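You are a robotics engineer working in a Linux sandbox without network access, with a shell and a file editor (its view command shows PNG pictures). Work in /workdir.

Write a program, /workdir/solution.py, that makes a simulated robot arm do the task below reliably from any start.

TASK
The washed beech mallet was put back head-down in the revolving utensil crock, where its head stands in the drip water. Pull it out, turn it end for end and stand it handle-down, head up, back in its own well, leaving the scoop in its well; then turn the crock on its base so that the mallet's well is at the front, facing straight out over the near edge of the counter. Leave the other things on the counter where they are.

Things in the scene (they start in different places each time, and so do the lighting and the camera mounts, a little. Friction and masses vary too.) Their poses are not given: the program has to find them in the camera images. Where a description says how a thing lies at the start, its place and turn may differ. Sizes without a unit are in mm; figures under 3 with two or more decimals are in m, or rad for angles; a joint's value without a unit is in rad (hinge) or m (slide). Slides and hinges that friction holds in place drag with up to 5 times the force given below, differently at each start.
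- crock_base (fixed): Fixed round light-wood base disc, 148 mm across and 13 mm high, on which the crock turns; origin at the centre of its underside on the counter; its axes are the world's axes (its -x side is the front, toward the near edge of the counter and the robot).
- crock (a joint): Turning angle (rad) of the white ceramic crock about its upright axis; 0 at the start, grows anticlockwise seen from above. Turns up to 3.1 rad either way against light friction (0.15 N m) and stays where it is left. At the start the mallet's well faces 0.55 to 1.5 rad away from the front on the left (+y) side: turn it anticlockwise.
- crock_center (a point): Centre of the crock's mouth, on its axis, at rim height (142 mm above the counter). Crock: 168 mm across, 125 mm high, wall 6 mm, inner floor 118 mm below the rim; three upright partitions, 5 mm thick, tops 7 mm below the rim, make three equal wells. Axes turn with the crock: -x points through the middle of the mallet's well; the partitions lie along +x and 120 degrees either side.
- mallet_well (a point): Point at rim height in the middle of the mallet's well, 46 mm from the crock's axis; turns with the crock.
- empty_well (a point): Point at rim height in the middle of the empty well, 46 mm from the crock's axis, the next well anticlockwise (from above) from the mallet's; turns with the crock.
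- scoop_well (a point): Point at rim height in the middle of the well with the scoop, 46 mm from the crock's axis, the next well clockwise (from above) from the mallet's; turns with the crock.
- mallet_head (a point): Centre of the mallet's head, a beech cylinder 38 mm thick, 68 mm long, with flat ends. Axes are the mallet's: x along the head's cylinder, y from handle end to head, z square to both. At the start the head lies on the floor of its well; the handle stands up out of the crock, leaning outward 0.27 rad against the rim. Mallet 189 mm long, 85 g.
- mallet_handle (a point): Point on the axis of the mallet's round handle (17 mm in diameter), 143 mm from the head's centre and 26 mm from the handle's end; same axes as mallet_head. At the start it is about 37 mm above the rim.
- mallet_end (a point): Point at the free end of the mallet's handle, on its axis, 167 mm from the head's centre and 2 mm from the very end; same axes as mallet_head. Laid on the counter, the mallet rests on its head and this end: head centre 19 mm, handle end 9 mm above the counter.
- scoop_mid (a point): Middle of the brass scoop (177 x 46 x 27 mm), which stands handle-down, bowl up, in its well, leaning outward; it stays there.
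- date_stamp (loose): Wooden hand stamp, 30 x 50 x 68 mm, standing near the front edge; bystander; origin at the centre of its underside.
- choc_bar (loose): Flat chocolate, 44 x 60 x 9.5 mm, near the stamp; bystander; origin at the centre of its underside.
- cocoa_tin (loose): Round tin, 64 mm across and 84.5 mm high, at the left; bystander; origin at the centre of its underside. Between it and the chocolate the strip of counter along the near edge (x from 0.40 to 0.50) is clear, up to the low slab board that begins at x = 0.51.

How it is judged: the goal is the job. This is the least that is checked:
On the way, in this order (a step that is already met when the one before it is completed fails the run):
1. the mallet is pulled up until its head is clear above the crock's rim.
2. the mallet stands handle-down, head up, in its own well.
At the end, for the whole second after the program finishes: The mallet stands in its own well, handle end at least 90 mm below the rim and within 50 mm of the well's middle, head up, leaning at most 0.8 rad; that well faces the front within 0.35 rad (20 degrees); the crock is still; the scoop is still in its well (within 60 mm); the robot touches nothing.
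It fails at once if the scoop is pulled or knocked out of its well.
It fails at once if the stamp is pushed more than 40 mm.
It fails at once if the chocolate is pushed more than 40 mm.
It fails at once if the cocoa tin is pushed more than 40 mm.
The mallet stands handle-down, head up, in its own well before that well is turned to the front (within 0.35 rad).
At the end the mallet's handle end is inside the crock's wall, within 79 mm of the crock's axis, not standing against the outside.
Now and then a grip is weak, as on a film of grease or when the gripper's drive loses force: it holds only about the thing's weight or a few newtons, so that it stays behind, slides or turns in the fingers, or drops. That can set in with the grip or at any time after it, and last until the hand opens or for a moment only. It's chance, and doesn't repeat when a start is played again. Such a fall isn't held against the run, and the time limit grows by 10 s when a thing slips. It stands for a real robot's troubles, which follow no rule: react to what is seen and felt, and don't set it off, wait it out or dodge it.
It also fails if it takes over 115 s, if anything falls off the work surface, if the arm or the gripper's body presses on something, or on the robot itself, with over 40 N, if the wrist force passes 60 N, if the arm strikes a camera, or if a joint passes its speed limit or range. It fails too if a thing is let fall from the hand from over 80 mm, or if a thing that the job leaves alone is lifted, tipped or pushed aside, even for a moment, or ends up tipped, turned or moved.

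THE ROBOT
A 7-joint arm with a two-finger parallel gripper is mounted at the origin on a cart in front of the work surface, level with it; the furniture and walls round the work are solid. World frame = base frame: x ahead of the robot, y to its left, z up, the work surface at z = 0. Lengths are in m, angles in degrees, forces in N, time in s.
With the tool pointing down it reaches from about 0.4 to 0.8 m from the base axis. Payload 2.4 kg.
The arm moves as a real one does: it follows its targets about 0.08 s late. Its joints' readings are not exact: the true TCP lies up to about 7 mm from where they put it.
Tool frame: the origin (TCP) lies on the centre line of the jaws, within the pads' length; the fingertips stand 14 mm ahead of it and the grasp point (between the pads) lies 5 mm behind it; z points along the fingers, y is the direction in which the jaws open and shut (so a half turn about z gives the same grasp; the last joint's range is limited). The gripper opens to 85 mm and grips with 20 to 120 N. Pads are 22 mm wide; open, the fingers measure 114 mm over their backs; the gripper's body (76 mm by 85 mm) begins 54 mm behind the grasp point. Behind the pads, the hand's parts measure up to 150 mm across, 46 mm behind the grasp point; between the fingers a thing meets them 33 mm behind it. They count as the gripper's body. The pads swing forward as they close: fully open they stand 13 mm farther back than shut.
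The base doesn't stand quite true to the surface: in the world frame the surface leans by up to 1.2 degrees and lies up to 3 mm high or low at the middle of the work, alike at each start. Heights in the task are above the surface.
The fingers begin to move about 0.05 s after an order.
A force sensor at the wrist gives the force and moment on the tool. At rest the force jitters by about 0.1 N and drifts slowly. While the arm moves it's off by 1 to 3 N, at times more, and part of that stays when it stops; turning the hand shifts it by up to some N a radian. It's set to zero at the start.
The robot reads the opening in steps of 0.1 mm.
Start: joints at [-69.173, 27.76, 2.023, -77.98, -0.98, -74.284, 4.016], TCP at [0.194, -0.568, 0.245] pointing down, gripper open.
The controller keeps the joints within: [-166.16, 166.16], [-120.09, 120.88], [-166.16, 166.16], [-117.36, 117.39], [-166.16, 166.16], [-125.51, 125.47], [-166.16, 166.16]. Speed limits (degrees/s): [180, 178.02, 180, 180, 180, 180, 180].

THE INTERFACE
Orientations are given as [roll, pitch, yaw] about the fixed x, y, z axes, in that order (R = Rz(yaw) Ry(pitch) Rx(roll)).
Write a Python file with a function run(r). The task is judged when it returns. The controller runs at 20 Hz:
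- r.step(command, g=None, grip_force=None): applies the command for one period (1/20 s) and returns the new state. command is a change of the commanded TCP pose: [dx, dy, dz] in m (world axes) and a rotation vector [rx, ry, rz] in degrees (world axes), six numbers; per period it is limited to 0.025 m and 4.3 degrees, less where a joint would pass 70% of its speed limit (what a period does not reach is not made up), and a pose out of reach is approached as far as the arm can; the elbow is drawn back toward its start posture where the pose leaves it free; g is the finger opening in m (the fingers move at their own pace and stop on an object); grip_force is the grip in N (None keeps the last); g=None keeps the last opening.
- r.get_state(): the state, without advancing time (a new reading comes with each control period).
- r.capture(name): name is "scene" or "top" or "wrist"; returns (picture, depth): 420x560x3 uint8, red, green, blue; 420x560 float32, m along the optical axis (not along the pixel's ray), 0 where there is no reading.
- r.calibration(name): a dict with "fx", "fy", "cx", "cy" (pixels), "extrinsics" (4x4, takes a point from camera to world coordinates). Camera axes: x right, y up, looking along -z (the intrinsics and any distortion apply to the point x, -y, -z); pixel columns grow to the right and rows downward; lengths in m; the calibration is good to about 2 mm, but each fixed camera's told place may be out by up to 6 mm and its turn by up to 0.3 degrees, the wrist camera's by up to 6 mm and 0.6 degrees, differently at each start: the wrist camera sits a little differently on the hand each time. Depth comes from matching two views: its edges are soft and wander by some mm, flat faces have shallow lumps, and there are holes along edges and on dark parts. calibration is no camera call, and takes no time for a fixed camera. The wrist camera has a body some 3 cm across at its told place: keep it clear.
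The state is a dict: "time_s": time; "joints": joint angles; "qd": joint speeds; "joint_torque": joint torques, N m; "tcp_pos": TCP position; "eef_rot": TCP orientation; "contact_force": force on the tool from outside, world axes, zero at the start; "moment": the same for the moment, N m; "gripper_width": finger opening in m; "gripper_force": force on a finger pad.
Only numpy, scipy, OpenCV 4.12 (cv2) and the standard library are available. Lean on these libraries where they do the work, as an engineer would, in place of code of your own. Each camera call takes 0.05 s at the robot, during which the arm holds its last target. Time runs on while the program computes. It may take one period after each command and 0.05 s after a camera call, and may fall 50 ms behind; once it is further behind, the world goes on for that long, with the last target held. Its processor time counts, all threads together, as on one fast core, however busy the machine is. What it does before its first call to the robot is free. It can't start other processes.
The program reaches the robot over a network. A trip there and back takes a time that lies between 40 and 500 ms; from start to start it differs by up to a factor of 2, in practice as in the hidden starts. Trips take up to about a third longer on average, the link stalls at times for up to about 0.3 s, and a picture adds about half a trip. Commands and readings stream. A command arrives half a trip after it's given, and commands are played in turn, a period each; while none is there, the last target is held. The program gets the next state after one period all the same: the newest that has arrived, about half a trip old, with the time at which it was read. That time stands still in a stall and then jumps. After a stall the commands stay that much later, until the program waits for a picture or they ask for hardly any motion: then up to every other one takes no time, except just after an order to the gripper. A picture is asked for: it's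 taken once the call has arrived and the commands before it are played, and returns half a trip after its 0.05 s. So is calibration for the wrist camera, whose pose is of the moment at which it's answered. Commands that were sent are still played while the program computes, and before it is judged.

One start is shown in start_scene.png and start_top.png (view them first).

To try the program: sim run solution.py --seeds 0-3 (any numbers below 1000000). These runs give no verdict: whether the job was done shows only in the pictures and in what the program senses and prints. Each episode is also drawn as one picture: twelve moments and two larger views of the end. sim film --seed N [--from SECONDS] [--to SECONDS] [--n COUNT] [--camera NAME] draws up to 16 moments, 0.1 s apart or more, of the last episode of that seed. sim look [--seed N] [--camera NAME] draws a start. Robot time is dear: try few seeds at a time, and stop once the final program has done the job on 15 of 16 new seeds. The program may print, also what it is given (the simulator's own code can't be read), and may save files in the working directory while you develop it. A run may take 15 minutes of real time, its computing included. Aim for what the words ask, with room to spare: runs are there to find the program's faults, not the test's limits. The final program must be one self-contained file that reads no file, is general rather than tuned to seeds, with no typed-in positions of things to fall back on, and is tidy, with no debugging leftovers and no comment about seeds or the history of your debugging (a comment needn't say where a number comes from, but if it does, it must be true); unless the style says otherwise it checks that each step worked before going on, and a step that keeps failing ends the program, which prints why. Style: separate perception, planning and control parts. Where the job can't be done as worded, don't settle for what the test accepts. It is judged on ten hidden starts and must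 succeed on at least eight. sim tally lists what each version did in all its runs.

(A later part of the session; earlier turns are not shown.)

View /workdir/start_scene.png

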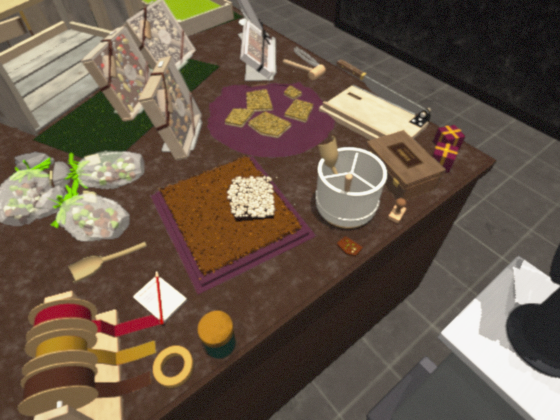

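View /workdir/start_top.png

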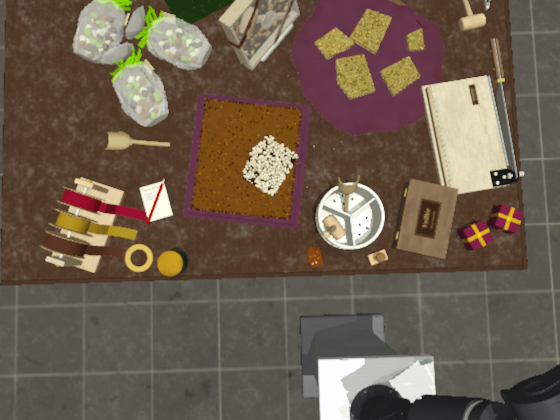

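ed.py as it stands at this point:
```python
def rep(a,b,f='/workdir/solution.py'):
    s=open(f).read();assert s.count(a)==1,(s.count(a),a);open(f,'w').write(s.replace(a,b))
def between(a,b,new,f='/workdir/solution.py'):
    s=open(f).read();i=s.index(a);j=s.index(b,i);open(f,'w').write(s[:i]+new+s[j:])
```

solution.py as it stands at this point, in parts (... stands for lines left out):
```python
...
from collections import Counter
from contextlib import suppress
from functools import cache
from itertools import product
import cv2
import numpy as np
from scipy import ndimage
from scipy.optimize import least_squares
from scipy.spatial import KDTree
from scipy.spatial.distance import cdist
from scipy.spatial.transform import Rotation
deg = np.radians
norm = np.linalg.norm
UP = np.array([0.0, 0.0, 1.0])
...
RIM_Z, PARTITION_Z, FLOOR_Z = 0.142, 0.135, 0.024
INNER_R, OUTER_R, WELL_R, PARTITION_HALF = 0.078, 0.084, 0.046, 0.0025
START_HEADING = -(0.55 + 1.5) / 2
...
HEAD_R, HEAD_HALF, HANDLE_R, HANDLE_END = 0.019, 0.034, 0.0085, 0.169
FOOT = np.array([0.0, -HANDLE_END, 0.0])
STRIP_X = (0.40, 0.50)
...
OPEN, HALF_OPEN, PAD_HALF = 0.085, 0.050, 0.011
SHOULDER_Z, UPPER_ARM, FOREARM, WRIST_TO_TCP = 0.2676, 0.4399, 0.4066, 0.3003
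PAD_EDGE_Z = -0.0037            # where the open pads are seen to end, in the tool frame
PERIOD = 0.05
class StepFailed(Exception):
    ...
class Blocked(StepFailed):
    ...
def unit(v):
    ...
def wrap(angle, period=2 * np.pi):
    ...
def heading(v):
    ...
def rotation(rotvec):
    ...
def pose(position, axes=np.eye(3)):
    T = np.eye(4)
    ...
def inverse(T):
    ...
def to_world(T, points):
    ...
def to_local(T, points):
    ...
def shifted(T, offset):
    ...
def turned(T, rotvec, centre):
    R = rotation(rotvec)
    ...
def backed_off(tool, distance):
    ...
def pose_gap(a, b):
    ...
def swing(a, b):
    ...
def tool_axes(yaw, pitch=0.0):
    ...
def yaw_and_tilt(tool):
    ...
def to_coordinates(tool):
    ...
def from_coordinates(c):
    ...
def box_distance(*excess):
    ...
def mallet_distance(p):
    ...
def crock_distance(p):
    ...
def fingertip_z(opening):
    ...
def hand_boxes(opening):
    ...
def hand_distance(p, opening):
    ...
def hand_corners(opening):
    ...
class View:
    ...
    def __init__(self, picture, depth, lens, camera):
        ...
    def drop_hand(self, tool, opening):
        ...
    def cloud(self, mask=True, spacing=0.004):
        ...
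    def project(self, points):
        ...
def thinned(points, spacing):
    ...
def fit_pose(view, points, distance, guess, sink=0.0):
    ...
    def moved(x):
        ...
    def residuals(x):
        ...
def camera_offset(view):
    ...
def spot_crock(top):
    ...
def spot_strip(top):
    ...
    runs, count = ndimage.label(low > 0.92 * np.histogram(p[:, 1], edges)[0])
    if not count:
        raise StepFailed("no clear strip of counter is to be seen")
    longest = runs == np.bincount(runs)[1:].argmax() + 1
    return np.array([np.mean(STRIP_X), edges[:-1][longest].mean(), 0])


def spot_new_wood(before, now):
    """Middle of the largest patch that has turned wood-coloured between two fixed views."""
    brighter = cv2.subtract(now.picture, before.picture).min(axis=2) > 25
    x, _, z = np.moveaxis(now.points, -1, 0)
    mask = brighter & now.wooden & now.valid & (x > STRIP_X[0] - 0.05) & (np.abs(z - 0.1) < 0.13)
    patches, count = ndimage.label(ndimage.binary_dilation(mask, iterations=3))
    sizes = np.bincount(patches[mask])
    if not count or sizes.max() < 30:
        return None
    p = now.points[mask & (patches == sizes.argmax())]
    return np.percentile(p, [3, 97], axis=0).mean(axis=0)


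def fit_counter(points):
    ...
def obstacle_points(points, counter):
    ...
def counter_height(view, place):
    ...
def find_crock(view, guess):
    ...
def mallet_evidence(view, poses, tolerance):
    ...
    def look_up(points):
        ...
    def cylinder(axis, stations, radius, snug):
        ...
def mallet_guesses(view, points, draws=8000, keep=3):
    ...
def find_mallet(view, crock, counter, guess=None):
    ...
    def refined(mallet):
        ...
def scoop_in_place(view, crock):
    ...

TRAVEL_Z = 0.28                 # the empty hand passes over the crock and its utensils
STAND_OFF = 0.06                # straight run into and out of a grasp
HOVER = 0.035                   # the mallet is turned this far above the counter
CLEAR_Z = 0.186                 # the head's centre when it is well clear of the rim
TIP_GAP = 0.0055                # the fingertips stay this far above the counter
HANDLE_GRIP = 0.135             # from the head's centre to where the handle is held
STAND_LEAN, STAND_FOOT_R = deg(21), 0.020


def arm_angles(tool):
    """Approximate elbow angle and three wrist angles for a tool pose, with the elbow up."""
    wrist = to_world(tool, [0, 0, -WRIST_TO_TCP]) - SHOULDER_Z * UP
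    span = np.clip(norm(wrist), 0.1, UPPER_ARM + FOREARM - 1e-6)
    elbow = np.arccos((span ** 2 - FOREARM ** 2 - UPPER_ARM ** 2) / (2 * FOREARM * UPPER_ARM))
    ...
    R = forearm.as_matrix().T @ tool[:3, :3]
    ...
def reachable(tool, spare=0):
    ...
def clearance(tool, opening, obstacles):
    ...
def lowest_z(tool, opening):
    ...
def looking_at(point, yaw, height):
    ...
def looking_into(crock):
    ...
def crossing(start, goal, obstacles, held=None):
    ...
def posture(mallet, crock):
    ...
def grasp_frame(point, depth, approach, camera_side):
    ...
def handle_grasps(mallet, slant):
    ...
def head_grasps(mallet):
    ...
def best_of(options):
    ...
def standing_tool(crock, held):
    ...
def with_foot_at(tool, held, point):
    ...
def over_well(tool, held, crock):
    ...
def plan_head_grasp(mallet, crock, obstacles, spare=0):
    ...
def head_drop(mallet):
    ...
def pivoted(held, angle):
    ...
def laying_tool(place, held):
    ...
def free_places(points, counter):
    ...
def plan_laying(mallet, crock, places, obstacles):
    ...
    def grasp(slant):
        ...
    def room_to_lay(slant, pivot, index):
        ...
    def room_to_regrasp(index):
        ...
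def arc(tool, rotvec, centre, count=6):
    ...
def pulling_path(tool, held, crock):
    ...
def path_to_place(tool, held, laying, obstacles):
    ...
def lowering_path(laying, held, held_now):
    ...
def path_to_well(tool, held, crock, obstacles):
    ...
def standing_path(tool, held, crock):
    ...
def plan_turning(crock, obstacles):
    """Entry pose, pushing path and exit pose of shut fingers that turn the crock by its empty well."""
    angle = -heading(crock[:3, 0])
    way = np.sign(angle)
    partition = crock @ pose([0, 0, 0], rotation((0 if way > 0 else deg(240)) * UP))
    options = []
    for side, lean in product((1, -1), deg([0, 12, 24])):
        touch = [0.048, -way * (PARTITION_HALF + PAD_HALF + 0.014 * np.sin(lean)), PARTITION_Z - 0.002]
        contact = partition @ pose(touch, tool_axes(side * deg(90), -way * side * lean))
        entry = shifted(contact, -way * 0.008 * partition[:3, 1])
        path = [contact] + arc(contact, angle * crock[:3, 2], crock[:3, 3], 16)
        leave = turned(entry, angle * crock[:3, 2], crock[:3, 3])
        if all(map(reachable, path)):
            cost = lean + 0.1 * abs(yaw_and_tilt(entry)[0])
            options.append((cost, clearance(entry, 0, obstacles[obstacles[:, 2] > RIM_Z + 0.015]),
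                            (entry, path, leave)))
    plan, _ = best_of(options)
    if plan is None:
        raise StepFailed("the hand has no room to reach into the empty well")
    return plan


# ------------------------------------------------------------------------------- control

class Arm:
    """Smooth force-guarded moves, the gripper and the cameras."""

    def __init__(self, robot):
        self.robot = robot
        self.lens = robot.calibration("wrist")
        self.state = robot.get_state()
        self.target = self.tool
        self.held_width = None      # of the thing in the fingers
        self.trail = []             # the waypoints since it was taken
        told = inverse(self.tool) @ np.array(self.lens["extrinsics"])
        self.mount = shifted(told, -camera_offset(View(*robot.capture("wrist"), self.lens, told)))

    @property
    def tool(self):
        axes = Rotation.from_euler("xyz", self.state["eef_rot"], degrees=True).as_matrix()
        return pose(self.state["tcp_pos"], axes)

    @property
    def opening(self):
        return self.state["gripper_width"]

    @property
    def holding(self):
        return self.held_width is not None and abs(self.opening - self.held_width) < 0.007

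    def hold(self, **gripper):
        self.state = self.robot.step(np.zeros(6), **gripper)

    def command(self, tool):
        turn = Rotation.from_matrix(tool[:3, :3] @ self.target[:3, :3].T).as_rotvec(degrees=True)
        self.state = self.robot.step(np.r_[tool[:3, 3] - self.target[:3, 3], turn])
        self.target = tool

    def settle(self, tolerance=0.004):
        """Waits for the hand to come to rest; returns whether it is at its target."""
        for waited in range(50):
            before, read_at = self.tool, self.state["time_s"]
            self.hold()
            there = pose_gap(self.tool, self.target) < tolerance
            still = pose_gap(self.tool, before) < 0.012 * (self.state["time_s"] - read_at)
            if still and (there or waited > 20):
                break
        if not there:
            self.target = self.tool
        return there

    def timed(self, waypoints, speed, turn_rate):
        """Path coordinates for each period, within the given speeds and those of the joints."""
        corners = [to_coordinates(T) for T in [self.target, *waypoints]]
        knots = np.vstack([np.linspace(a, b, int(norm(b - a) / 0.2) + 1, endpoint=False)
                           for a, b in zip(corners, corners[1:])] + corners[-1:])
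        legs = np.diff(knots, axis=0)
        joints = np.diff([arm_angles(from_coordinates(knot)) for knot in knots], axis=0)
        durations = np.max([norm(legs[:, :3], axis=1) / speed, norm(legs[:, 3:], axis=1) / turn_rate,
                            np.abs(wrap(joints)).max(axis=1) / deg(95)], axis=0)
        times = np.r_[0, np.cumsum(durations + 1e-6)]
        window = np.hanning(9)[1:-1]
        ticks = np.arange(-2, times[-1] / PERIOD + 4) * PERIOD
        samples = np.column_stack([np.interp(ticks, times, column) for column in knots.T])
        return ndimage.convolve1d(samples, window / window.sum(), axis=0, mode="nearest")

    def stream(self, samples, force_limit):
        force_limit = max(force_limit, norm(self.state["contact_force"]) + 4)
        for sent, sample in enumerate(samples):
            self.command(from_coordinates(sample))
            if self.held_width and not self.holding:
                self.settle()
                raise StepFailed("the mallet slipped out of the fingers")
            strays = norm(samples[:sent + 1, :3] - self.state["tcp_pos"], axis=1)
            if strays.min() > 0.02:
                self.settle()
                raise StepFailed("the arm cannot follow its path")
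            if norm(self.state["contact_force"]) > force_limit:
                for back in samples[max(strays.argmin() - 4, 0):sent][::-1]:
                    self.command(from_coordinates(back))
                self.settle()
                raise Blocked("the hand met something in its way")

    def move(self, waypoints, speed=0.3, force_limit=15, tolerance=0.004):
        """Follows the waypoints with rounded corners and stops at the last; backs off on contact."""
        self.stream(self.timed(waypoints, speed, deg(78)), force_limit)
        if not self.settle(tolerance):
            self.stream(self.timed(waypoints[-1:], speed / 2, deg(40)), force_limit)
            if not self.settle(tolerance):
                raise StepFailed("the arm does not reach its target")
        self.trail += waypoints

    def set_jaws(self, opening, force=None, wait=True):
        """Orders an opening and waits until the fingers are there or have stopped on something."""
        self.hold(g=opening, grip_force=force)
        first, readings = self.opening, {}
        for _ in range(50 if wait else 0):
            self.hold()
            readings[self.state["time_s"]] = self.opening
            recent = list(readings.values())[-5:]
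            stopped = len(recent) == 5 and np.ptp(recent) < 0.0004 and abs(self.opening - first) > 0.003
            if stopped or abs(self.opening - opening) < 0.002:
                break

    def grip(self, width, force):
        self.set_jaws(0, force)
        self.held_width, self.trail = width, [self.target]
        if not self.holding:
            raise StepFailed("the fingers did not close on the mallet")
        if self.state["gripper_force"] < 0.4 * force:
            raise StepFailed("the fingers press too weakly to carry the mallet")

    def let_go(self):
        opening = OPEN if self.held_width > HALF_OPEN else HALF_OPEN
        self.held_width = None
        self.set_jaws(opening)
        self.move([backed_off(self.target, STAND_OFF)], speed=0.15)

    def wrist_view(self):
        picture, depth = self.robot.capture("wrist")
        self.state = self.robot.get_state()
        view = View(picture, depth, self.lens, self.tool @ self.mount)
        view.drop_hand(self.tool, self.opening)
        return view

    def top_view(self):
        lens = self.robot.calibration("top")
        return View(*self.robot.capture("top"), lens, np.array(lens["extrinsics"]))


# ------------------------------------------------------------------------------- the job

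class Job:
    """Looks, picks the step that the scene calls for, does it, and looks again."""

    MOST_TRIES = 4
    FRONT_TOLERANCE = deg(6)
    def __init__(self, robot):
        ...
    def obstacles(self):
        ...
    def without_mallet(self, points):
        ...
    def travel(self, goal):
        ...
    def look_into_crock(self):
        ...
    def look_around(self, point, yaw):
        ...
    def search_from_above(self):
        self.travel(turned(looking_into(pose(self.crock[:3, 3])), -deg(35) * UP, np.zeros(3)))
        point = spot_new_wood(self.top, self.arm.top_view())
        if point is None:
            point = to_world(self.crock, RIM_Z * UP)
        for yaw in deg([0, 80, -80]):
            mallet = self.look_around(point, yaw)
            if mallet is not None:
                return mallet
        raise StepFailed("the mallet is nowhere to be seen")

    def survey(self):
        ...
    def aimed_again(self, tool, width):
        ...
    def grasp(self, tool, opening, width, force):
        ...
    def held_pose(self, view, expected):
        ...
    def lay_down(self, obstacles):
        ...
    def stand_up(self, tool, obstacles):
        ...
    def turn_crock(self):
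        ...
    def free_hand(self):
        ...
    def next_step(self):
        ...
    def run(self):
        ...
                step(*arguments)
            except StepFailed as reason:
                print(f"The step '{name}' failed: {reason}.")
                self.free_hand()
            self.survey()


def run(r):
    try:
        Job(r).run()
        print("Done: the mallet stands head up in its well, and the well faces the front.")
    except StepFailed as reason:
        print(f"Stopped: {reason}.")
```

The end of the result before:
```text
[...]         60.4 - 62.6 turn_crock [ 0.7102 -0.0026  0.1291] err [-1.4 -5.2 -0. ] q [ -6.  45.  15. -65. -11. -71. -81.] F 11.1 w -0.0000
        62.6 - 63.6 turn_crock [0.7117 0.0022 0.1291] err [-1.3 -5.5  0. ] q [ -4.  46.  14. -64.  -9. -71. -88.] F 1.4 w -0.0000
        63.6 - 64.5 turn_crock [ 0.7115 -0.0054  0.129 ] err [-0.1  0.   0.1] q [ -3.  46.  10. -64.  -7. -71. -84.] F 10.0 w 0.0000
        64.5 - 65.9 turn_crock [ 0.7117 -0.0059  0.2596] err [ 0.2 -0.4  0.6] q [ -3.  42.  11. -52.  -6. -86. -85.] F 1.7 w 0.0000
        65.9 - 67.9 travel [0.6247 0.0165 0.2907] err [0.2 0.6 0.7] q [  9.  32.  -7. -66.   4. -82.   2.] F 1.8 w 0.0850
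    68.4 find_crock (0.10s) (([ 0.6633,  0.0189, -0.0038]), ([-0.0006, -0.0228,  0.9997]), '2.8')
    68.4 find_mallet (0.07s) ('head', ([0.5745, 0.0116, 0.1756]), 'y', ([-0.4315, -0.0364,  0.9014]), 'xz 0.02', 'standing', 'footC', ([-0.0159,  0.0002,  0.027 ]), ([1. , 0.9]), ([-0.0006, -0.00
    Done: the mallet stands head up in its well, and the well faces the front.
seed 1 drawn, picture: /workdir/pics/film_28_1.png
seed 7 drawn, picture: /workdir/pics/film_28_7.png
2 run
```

```bash
cd /workdir; python3 - <<'E'
from ed import *
rep('''        touch = [0.048, -way * (PARTITION_HALF + PAD_HALF + 0.014 * np.sin(lean)), PARTITION_Z - 0.002]
''','''        beside = PARTITION_HALF + PAD_HALF + 0.001 + fingertip_z(0) * np.sin(lean)
        touch = [PUSH_R, -way * beside, PARTITION_Z - 0.002]
''')
rep('''STAND_LEAN, STAND_FOOT_R = deg(21), 0.020
''','''STAND_LEAN = deg(21)            # the mallet is let go leaning almost on the rim,
STAND_FOOT_R = 0.020            # its foot this far from the crock's axis
PUSH_R = 0.048                  # a partition is pushed this far from the axis
''')
rep('FRONT_TOLERANCE = deg(6)','FRONT_TOLERANCE = deg(8)')
s=open('solution.py').read()
s=s[:s.index('def run(r)')]+'''def run(r):
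    try:
        job = Job(r)
        job.run()
    except StepFailed as reason:
        print(f"Stopped: {reason}.")
        return
    foot = to_local(job.crock, to_world(job.mallet, FOOT))
    print(f"Done: the mallet stands head up, its end {1000 * (RIM_Z - foot[2]):.0f} mm below the rim "
          f"and {1000 * norm(foot[:2] - [-WELL_R, 0]):.0f} mm from the well's middle; "
          f"the well is {np.degrees(heading(job.crock[:3, 0])):.1f} degrees off the front.")
'''
open('solution.py','w').write(s)
E
cat solution.py tail.py > dbg.py; cat >> dbg.py <<'E'
VERB=False
_wrap('spot_new_wood',lambda o,*a:o)
def _r(self):
    self.survey();s,*a=self.next_step();s(*a);self.mallet=None;self.look_into_crock();self.mallet=self.search_from_above();print(self.next_step()[0].__name__);raise StepFailed('search test over')
Job.run=_r
E
sim run dbg.py --seeds 10 | cut -c1-200; sed -n '/^# -.* control/,$p' solution.py; awk 'length>105' solution.py
```

```text
seed 10: ran (31.97 s, 0.52 s of it while the program computed)
  peaks (forces smoothed over 0.04 s; joint_speed as a share of its limit): {'wrist_N': 2.5, 'joint_speed': 0.51}
  printed:
    key 459282
    0.6 camera_offset (0.01s) [-0.003  -0.0035  0.0018]
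    4.8 fit_counter (0.02s) (array([-0.   , -0.   , -0.003]), array([ 0.0066, -0.024 ,  0.9997]))
    4.8 free_places (0.02s) 432
    7.2 find_crock (0.08s) (array([ 0.6521,  0.0405, -0.0019]), array([-0.0056, -0.0211,  0.9998]), '-49.1')
    7.3 find_mallet (0.36s) ('head', array([0.6224, 0.0725, 0.0409]), 'y', array([ 0.1852, -0.1788, -0.9663]), 'xz -0.02', 'head down', 'footC', array([-0.0895, -0.0016,  0.205 ]), array([1. , 0.9]), 
    7.3 plan_laying (0.04s) (None, array([-0.3188,  0.3882, -0.8647]), array([ 0.4618,  0.1738, -0.0019]), array([-0., -1.,  0.]), np.float64(0.0))
    13.6 find_mallet (0.06s) ('head', array([0.6215, 0.0711, 0.1852]), 'y', array([ 0.1876, -0.1868, -0.9643]), 'xz -0.02', 'lying', 'footC', array([-0.0921,  0.    ,  0.349 ]), array([1. , 0.9]), arr
    18.6 find_mallet (0.06s) ('head', array([0.4627, 0.1736, 0.0548]), 'y', array([ 0.0037, -1.    ,  0.004 ]), 'xz 0.01', 'lying', 'footC', array([-0.3534,  0.0553,  0.0506]), array([1. , 0.9]), arra
    18.6 counter_height (0.03s) 0.0003
    24.7 find_crock (0.10s) (array([ 0.652 ,  0.0405, -0.0022]), array([-0.0041, -0.0238,  0.9997]), '-48.6')
    24.9 find_mallet (0.36s) ('head', array([0.4622, 0.1778, 0.018 ]), 'y', array([ 0.0119, -0.999 ,  0.0426]), 'xz 0.01', 'lying', 'footC', array([-0.3566,  0.0591,  0.0065]), array([0.8333, 0.8   ])
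    27.4 spot_new_wood (0.03s) [0.4631 0.2465 0.0201]
    30.5 find_mallet (0.31s) ('head', array([0.4593, 0.1785, 0.0166]), 'y', array([-0.0053, -0.9989,  0.0459]), 'xz 0.00', 'lying', 'footC', array([-0.357 ,  0.0595,  0.0045]), array([1., 1.]), None)
    stand_up
    Stopped: search test over.
seed 10 drawn, picture: /workdir/pics/film_29_10.png
1 run
# ------------------------------------------------------------------------------- control

class Arm:
    """Smooth force-guarded moves, the gripper and the cameras."""

    def __init__(self, robot):
        self.robot = robot
        self.lens = robot.calibration("wrist")
        self.state = robot.get_state()
        self.target = self.tool
        self.held_width = None      # of the thing in the fingers
        self.trail = []             # the waypoints since it was taken
        told = inverse(self.tool) @ np.array(self.lens["extrinsics"])
        self.mount = shifted(told, -camera_offset(View(*robot.capture("wrist"), self.lens, told)))

    @property
    def tool(self):
        axes = Rotation.from_euler("xyz", self.state["eef_rot"], degrees=True).as_matrix()
        return pose(self.state["tcp_pos"], axes)

    @property
    def opening(self):
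        return self.state["gripper_width"]

    @property
    def holding(self):
        return self.held_width is not None and abs(self.opening - self.held_width) < 0.007

    def hold(self, **gripper):
        self.state = self.robot.step(np.zeros(6), **gripper)

    def command(self, tool):
        turn = Rotation.from_matrix(tool[:3, :3] @ self.target[:3, :3].T).as_rotvec(degrees=True)
        self.state = self.robot.step(np.r_[tool[:3, 3] - self.target[:3, 3], turn])
        self.target = tool

    def settle(self, tolerance=0.004):
        """Waits for the hand to come to rest; returns whether it is at its target."""
        for waited in range(50):
            before, read_at = self.tool, self.state["time_s"]
            self.hold()
            there = pose_gap(self.tool, self.target) < tolerance
            still = pose_gap(self.tool, before) < 0.012 * (self.state["time_s"] - read_at)
            if still and (there or waited > 20):
                break
        if not there:
            self.target = self.tool
        return there

    def timed(self, waypoints, speed, turn_rate):
        """Path coordinates for each period, within the given speeds and those of the joints."""
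        corners = [to_coordinates(T) for T in [self.target, *waypoints]]
        knots = np.vstack([np.linspace(a, b, int(norm(b - a) / 0.2) + 1, endpoint=False)
                           for a, b in zip(corners, corners[1:])] + corners[-1:])
        legs = np.diff(knots, axis=0)
        joints = np.diff([arm_angles(from_coordinates(knot)) for knot in knots], axis=0)
        durations = np.max([norm(legs[:, :3], axis=1) / speed, norm(legs[:, 3:], axis=1) / turn_rate,
                            np.abs(wrap(joints)).max(axis=1) / deg(95)], axis=0)
        times = np.r_[0, np.cumsum(durations + 1e-6)]
        window = np.hanning(9)[1:-1]
        ticks = np.arange(-2, times[-1] / PERIOD + 4) * PERIOD
        samples = np.column_stack([np.interp(ticks, times, column) for column in knots.T])
        return ndimage.convolve1d(samples, window / window.sum(), axis=0, mode="nearest")

    def stream(self, samples, force_limit):
        force_limit = max(force_limit, norm(self.state["contact_force"]) + 4)
        for sent, sample in enumerate(samples):
            self.command(from_coordinates(sample))
            if self.held_width and not self.holding:
                self.settle()
                raise StepFailed("the mallet slipped out of the fingers")
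            strays = norm(samples[:sent + 1, :3] - self.state["tcp_pos"], axis=1)
            if strays.min() > 0.02:
                self.settle()
                raise StepFailed("the arm cannot follow its path")
            if norm(self.state["contact_force"]) > force_limit:
                for back in samples[max(strays.argmin() - 4, 0):sent][::-1]:
                    self.command(from_coordinates(back))
                self.settle()
                raise Blocked("the hand met something in its way")

    def move(self, waypoints, speed=0.3, force_limit=15, tolerance=0.004):
        """Follows the waypoints with rounded corners and stops at the last; backs off on contact."""
        self.stream(self.timed(waypoints, speed, deg(78)), force_limit)
        if not self.settle(tolerance):
            self.stream(self.timed(waypoints[-1:], speed / 2, deg(40)), force_limit)
            if not self.settle(tolerance):
                raise StepFailed("the arm does not reach its target")
        self.trail += waypoints

    def set_jaws(self, opening, force=None, wait=True):
        """Orders an opening and waits until the fingers are there or have stopped on something."""
        self.hold(g=opening, grip_force=force)
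        first, readings = self.opening, {}
        for _ in range(50 if wait else 0):
            self.hold()
            readings[self.state["time_s"]] = self.opening
            recent = list(readings.values())[-5:]
            stopped = len(recent) == 5 and np.ptp(recent) < 0.0004 and abs(self.opening - first) > 0.003
            if stopped or abs(self.opening - opening) < 0.002:
                break

    def grip(self, width, force):
        self.set_jaws(0, force)
        self.held_width, self.trail = width, [self.target]
        if not self.holding:
            raise StepFailed("the fingers did not close on the mallet")
        if self.state["gripper_force"] < 0.4 * force:
            raise StepFailed("the fingers press too weakly to carry the mallet")

    def let_go(self):
        opening = OPEN if self.held_width > HALF_OPEN else HALF_OPEN
        self.held_width = None
        self.set_jaws(opening)
        self.move([backed_off(self.target, STAND_OFF)], speed=0.15)

    def wrist_view(self):
        picture, depth = self.robot.capture("wrist")
        self.state = self.robot.get_state()
        view = View(picture, depth, self.lens, self.tool @ self.mount)
        view.drop_hand(self.tool, self.opening)
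        return view

    def top_view(self):
        lens = self.robot.calibration("top")
        return View(*self.robot.capture("top"), lens, np.array(lens["extrinsics"]))


# ------------------------------------------------------------------------------- the job

class Job:
    """Looks, picks the step that the scene calls for, does it, and looks again."""

    MOST_TRIES = 4
    FRONT_TOLERANCE = deg(8)

    def __init__(self, robot):
        self.arm = Arm(robot)
        self.top = self.arm.top_view()
        self.crock = spot_crock(self.top)
        self.mallet = None
        self.crock_points = self.nearby_points = np.empty((0, 3))
        far = self.top.cloud(spacing=0.012)
        self.fixed_points = far[(far[:, 0] > STRIP_X[0]) & (far[:, 2] > 0.05)]
        self.travel(looking_at(spot_strip(self.top), 0, TRAVEL_Z + 0.06))
        near = self.arm.wrist_view().cloud()
        self.counter = fit_counter(near)
        self.places = free_places(near, self.counter)
        fixed = np.vstack([self.fixed_points, obstacle_points(near, self.counter)])
        self.fixed_points = fixed[norm(to_local(self.crock, fixed)[:, :2], axis=1) > 0.13]

    def obstacles(self):
        return np.vstack([self.fixed_points, self.crock_points, self.nearby_points])

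    def without_mallet(self, points):
        return points[mallet_distance(to_local(self.mallet, points)) > 0.009]

    def travel(self, goal):
        self.arm.move(crossing(self.arm.target, goal, self.obstacles()), speed=0.38)

    def look_into_crock(self):
        self.arm.set_jaws(OPEN, wait=False)
        self.travel(looking_into(self.crock))
        view = self.arm.wrist_view()
        self.crock = find_crock(view, self.crock)
        self.crock_points = obstacle_points(view.cloud(), self.counter)
        self.nearby_points = np.empty((0, 3))
        if not scoop_in_place(view, self.crock):
            raise StepFailed("the scoop is not to be seen in its well")
        return find_mallet(view, self.crock, self.counter, self.mallet)

    def look_around(self, point, yaw):
        yaw = heading(point) + np.clip(wrap(yaw - heading(point)), -deg(125), deg(125))
        near_crock = norm(to_local(self.crock, point)[:2]) < 0.2
        self.travel(looking_at(point, yaw, TRAVEL_Z if near_crock else max(point[2] + 0.1, 0.2)))
        view = self.arm.wrist_view()
        self.nearby_points = obstacle_points(view.cloud(), self.counter)
        return find_mallet(view, self.crock, self.counter, self.mallet)

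    def search_from_above(self):
        self.travel(turned(looking_into(pose(self.crock[:3, 3])), -deg(35) * UP, np.zeros(3)))
        point = spot_new_wood(self.top, self.arm.top_view())
        if point is None:
            point = to_world(self.crock, RIM_Z * UP)
        for yaw in deg([0, 80, -80]):
            mallet = self.look_around(point, yaw)
            if mallet is not None:
                return mallet
        raise StepFailed("the mallet is nowhere to be seen")

    def survey(self):
        """Measures the crock and the mallet anew."""
        mallet = self.look_into_crock()
        if mallet is None and self.mallet is not None and posture(self.mallet, self.crock) == "lying":
            mallet = self.look_around(to_world(self.mallet, 0.4 * FOOT), heading(-self.mallet[:3, 1]))
        self.mallet = self.search_from_above() if mallet is None else mallet

    def aimed_again(self, tool, width):
        """Corrects a grasp by a look from close by, and keeps the fingertips off the counter."""
        view = self.arm.wrist_view()
        mallet = find_mallet(view, self.crock, self.counter, self.mallet)
        if mallet is None or pose_gap(mallet, self.mallet) > 0.04:
            raise StepFailed("the mallet is not where it was seen")
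        tool, self.mallet = mallet @ inverse(self.mallet) @ tool, mallet
        below = to_world(self.counter, to_local(self.counter, tool[:3, 3]) * [1, 1, 0])
        return shifted(tool, max(counter_height(view, below) + TIP_GAP - lowest_z(tool, width), 0) * UP)

    def grasp(self, tool, opening, width, force):
        """Takes the mallet and returns its pose in the tool frame."""
        self.arm.set_jaws(opening, wait=False)
        self.travel(backed_off(tool, STAND_OFF))
        if posture(self.mallet, self.crock) != "head down":
            tool = self.aimed_again(tool, width)
        self.arm.move([backed_off(tool, 0.7 * STAND_OFF), tool], speed=0.07)
        self.arm.grip(width, force)
        return inverse(self.arm.tool) @ self.mallet

    def held_pose(self, view, expected):
        """Where the mallet is in the tool frame now; it may have slid or turned in the fingers."""
        if not self.arm.holding:
            raise StepFailed("the mallet slipped out of the fingers")
        mallet = find_mallet(view, self.crock, self.counter, self.arm.tool @ expected)
        return expected if mallet is None else inverse(self.arm.tool) @ mallet

    def lay_down(self, obstacles):
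        """Takes the mallet by its handle, out of the crock if need be, and lays it on the strip."""
        arm = self.arm
        tool, place, pivot = plan_laying(self.mallet, self.crock, self.places, obstacles)
        taken = self.grasp(tool, HALF_OPEN, 2 * HANDLE_R, 45)
        if posture(self.mallet, self.crock) == "head down":
            arm.move(pulling_path(arm.target, taken, self.crock), speed=0.1)
        else:
            arm.move([shifted(arm.target, HOVER * UP)], speed=0.1)
        held = self.held_pose(arm.wrist_view(), taken)
        laid = pivoted(taken, pivot)
        landing = lowering_path(laying_tool(place, laid), laid, held)[0]
        try:
            arm.move(path_to_place(arm.target, held, landing, obstacles), speed=0.14)
        except Blocked:
            if arm.tool[2, 3] > CLEAR_Z:        # lower down, it is a sagged mallet landing early
                raise
        view = arm.wrist_view()
        held = self.held_pose(view, held)
        middle = to_world(place, 0.6 * FOOT)
        place = shifted(place, (counter_height(view, middle) - middle[2]) * UP)
        path = lowering_path(laying_tool(place, laid), laid, held)
        if len(path) > 1:
            arm.hold(g=0, grip_force=25)        # lets the handle pivot in the fingers
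        with suppress(Blocked):
            arm.move(path, speed=0.05)
        self.mallet = shifted(place, HEAD_R * UP)
        arm.let_go()

    def stand_up(self, tool, obstacles):
        """Takes the mallet by its head and stands it in its well."""
        arm = self.arm
        held = self.grasp(tool, OPEN, 2 * HEAD_HALF, 30)
        arm.move(path_to_well(arm.target, held, self.crock, obstacles), speed=0.22)
        held = self.held_pose(arm.wrist_view(), held)
        descent, landing = standing_path(arm.target, held, self.crock)
        arm.move(descent, speed=0.1, force_limit=10)
        with suppress(Blocked):
            arm.move(landing, speed=0.03, force_limit=10)
        self.mallet = arm.tool @ held
        arm.let_go()

    def turn_crock(self):
        """Pushes a partition round until the mallet's well faces the front."""
        arm = self.arm
        entry, path, leave = plan_turning(self.crock, self.obstacles())
        arm.set_jaws(0, 60)
        self.travel(shifted(entry, 0.09 * UP))
        arm.move([entry], speed=0.09)
        arm.move(path, speed=0.03, force_limit=32, tolerance=0.012)
        centre = self.crock[:3, 3]
        lag = wrap(heading(arm.target[:3, 3] - centre) - heading(arm.tool[:3, 3] - centre))
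        arm.move([turned(arm.target, lag * UP, centre)], speed=0.02, force_limit=32, tolerance=0.012)
        turn = leave @ inverse(entry)
        self.crock, self.mallet = turn @ self.crock, turn @ self.mallet
        arm.move([leave], speed=0.05, force_limit=32)
        arm.move([shifted(leave, 0.13 * UP)], speed=0.2)

    def free_hand(self):
        """After a failed step: puts back a mallet that is still held, and opens the fingers."""
        if self.arm.holding:
            with suppress(StepFailed):
                self.arm.move(self.arm.trail[::-1], speed=0.1)
        if self.arm.held_width:
            self.arm.let_go()
        else:
            self.travel(shifted(self.arm.target, max(TRAVEL_Z - self.arm.target[2, 3], 0) * UP))

    def next_step(self):
        """The step that the scene calls for and its arguments, or None if the job is done."""
        if posture(self.mallet, self.crock) == "standing":
            at_front = abs(heading(self.crock[:3, 0])) < self.FRONT_TOLERANCE
            return None if at_front else (self.turn_crock,)
        obstacles = self.without_mallet(self.obstacles())
        tool, _ = plan_head_grasp(self.mallet, self.crock, obstacles)
        return (self.lay_down, obstacles) if tool is None else (self.stand_up, tool, obstacles)

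    def run(self):
        tries = Counter()
        self.survey()
        while choice := self.next_step():
            step, *arguments = choice
            name = step.__name__.replace("_", " ")
            tries[name] += 1
            if tries[name] > self.MOST_TRIES:
                raise StepFailed(f"the step '{name}' has not worked in {self.MOST_TRIES} tries")
            try:
                step(*arguments)
            except StepFailed as reason:
                print(f"The step '{name}' failed: {reason}.")
                self.free_hand()
            self.survey()


def run(r):
    try:
        job = Job(r)
        job.run()
    except StepFailed as reason:
        print(f"Stopped: {reason}.")
        return
    foot = to_local(job.crock, to_world(job.mallet, FOOT))
    print(f"Done: the mallet stands head up, its end {1000 * (RIM_Z - foot[2]):.0f} mm below the rim "
          f"and {1000 * norm(foot[:2] - [-WELL_R, 0]):.0f} mm from the well's middle; "
          f"the well is {np.degrees(heading(job.crock[:3, 0])):.1f} degrees off the front.")
```

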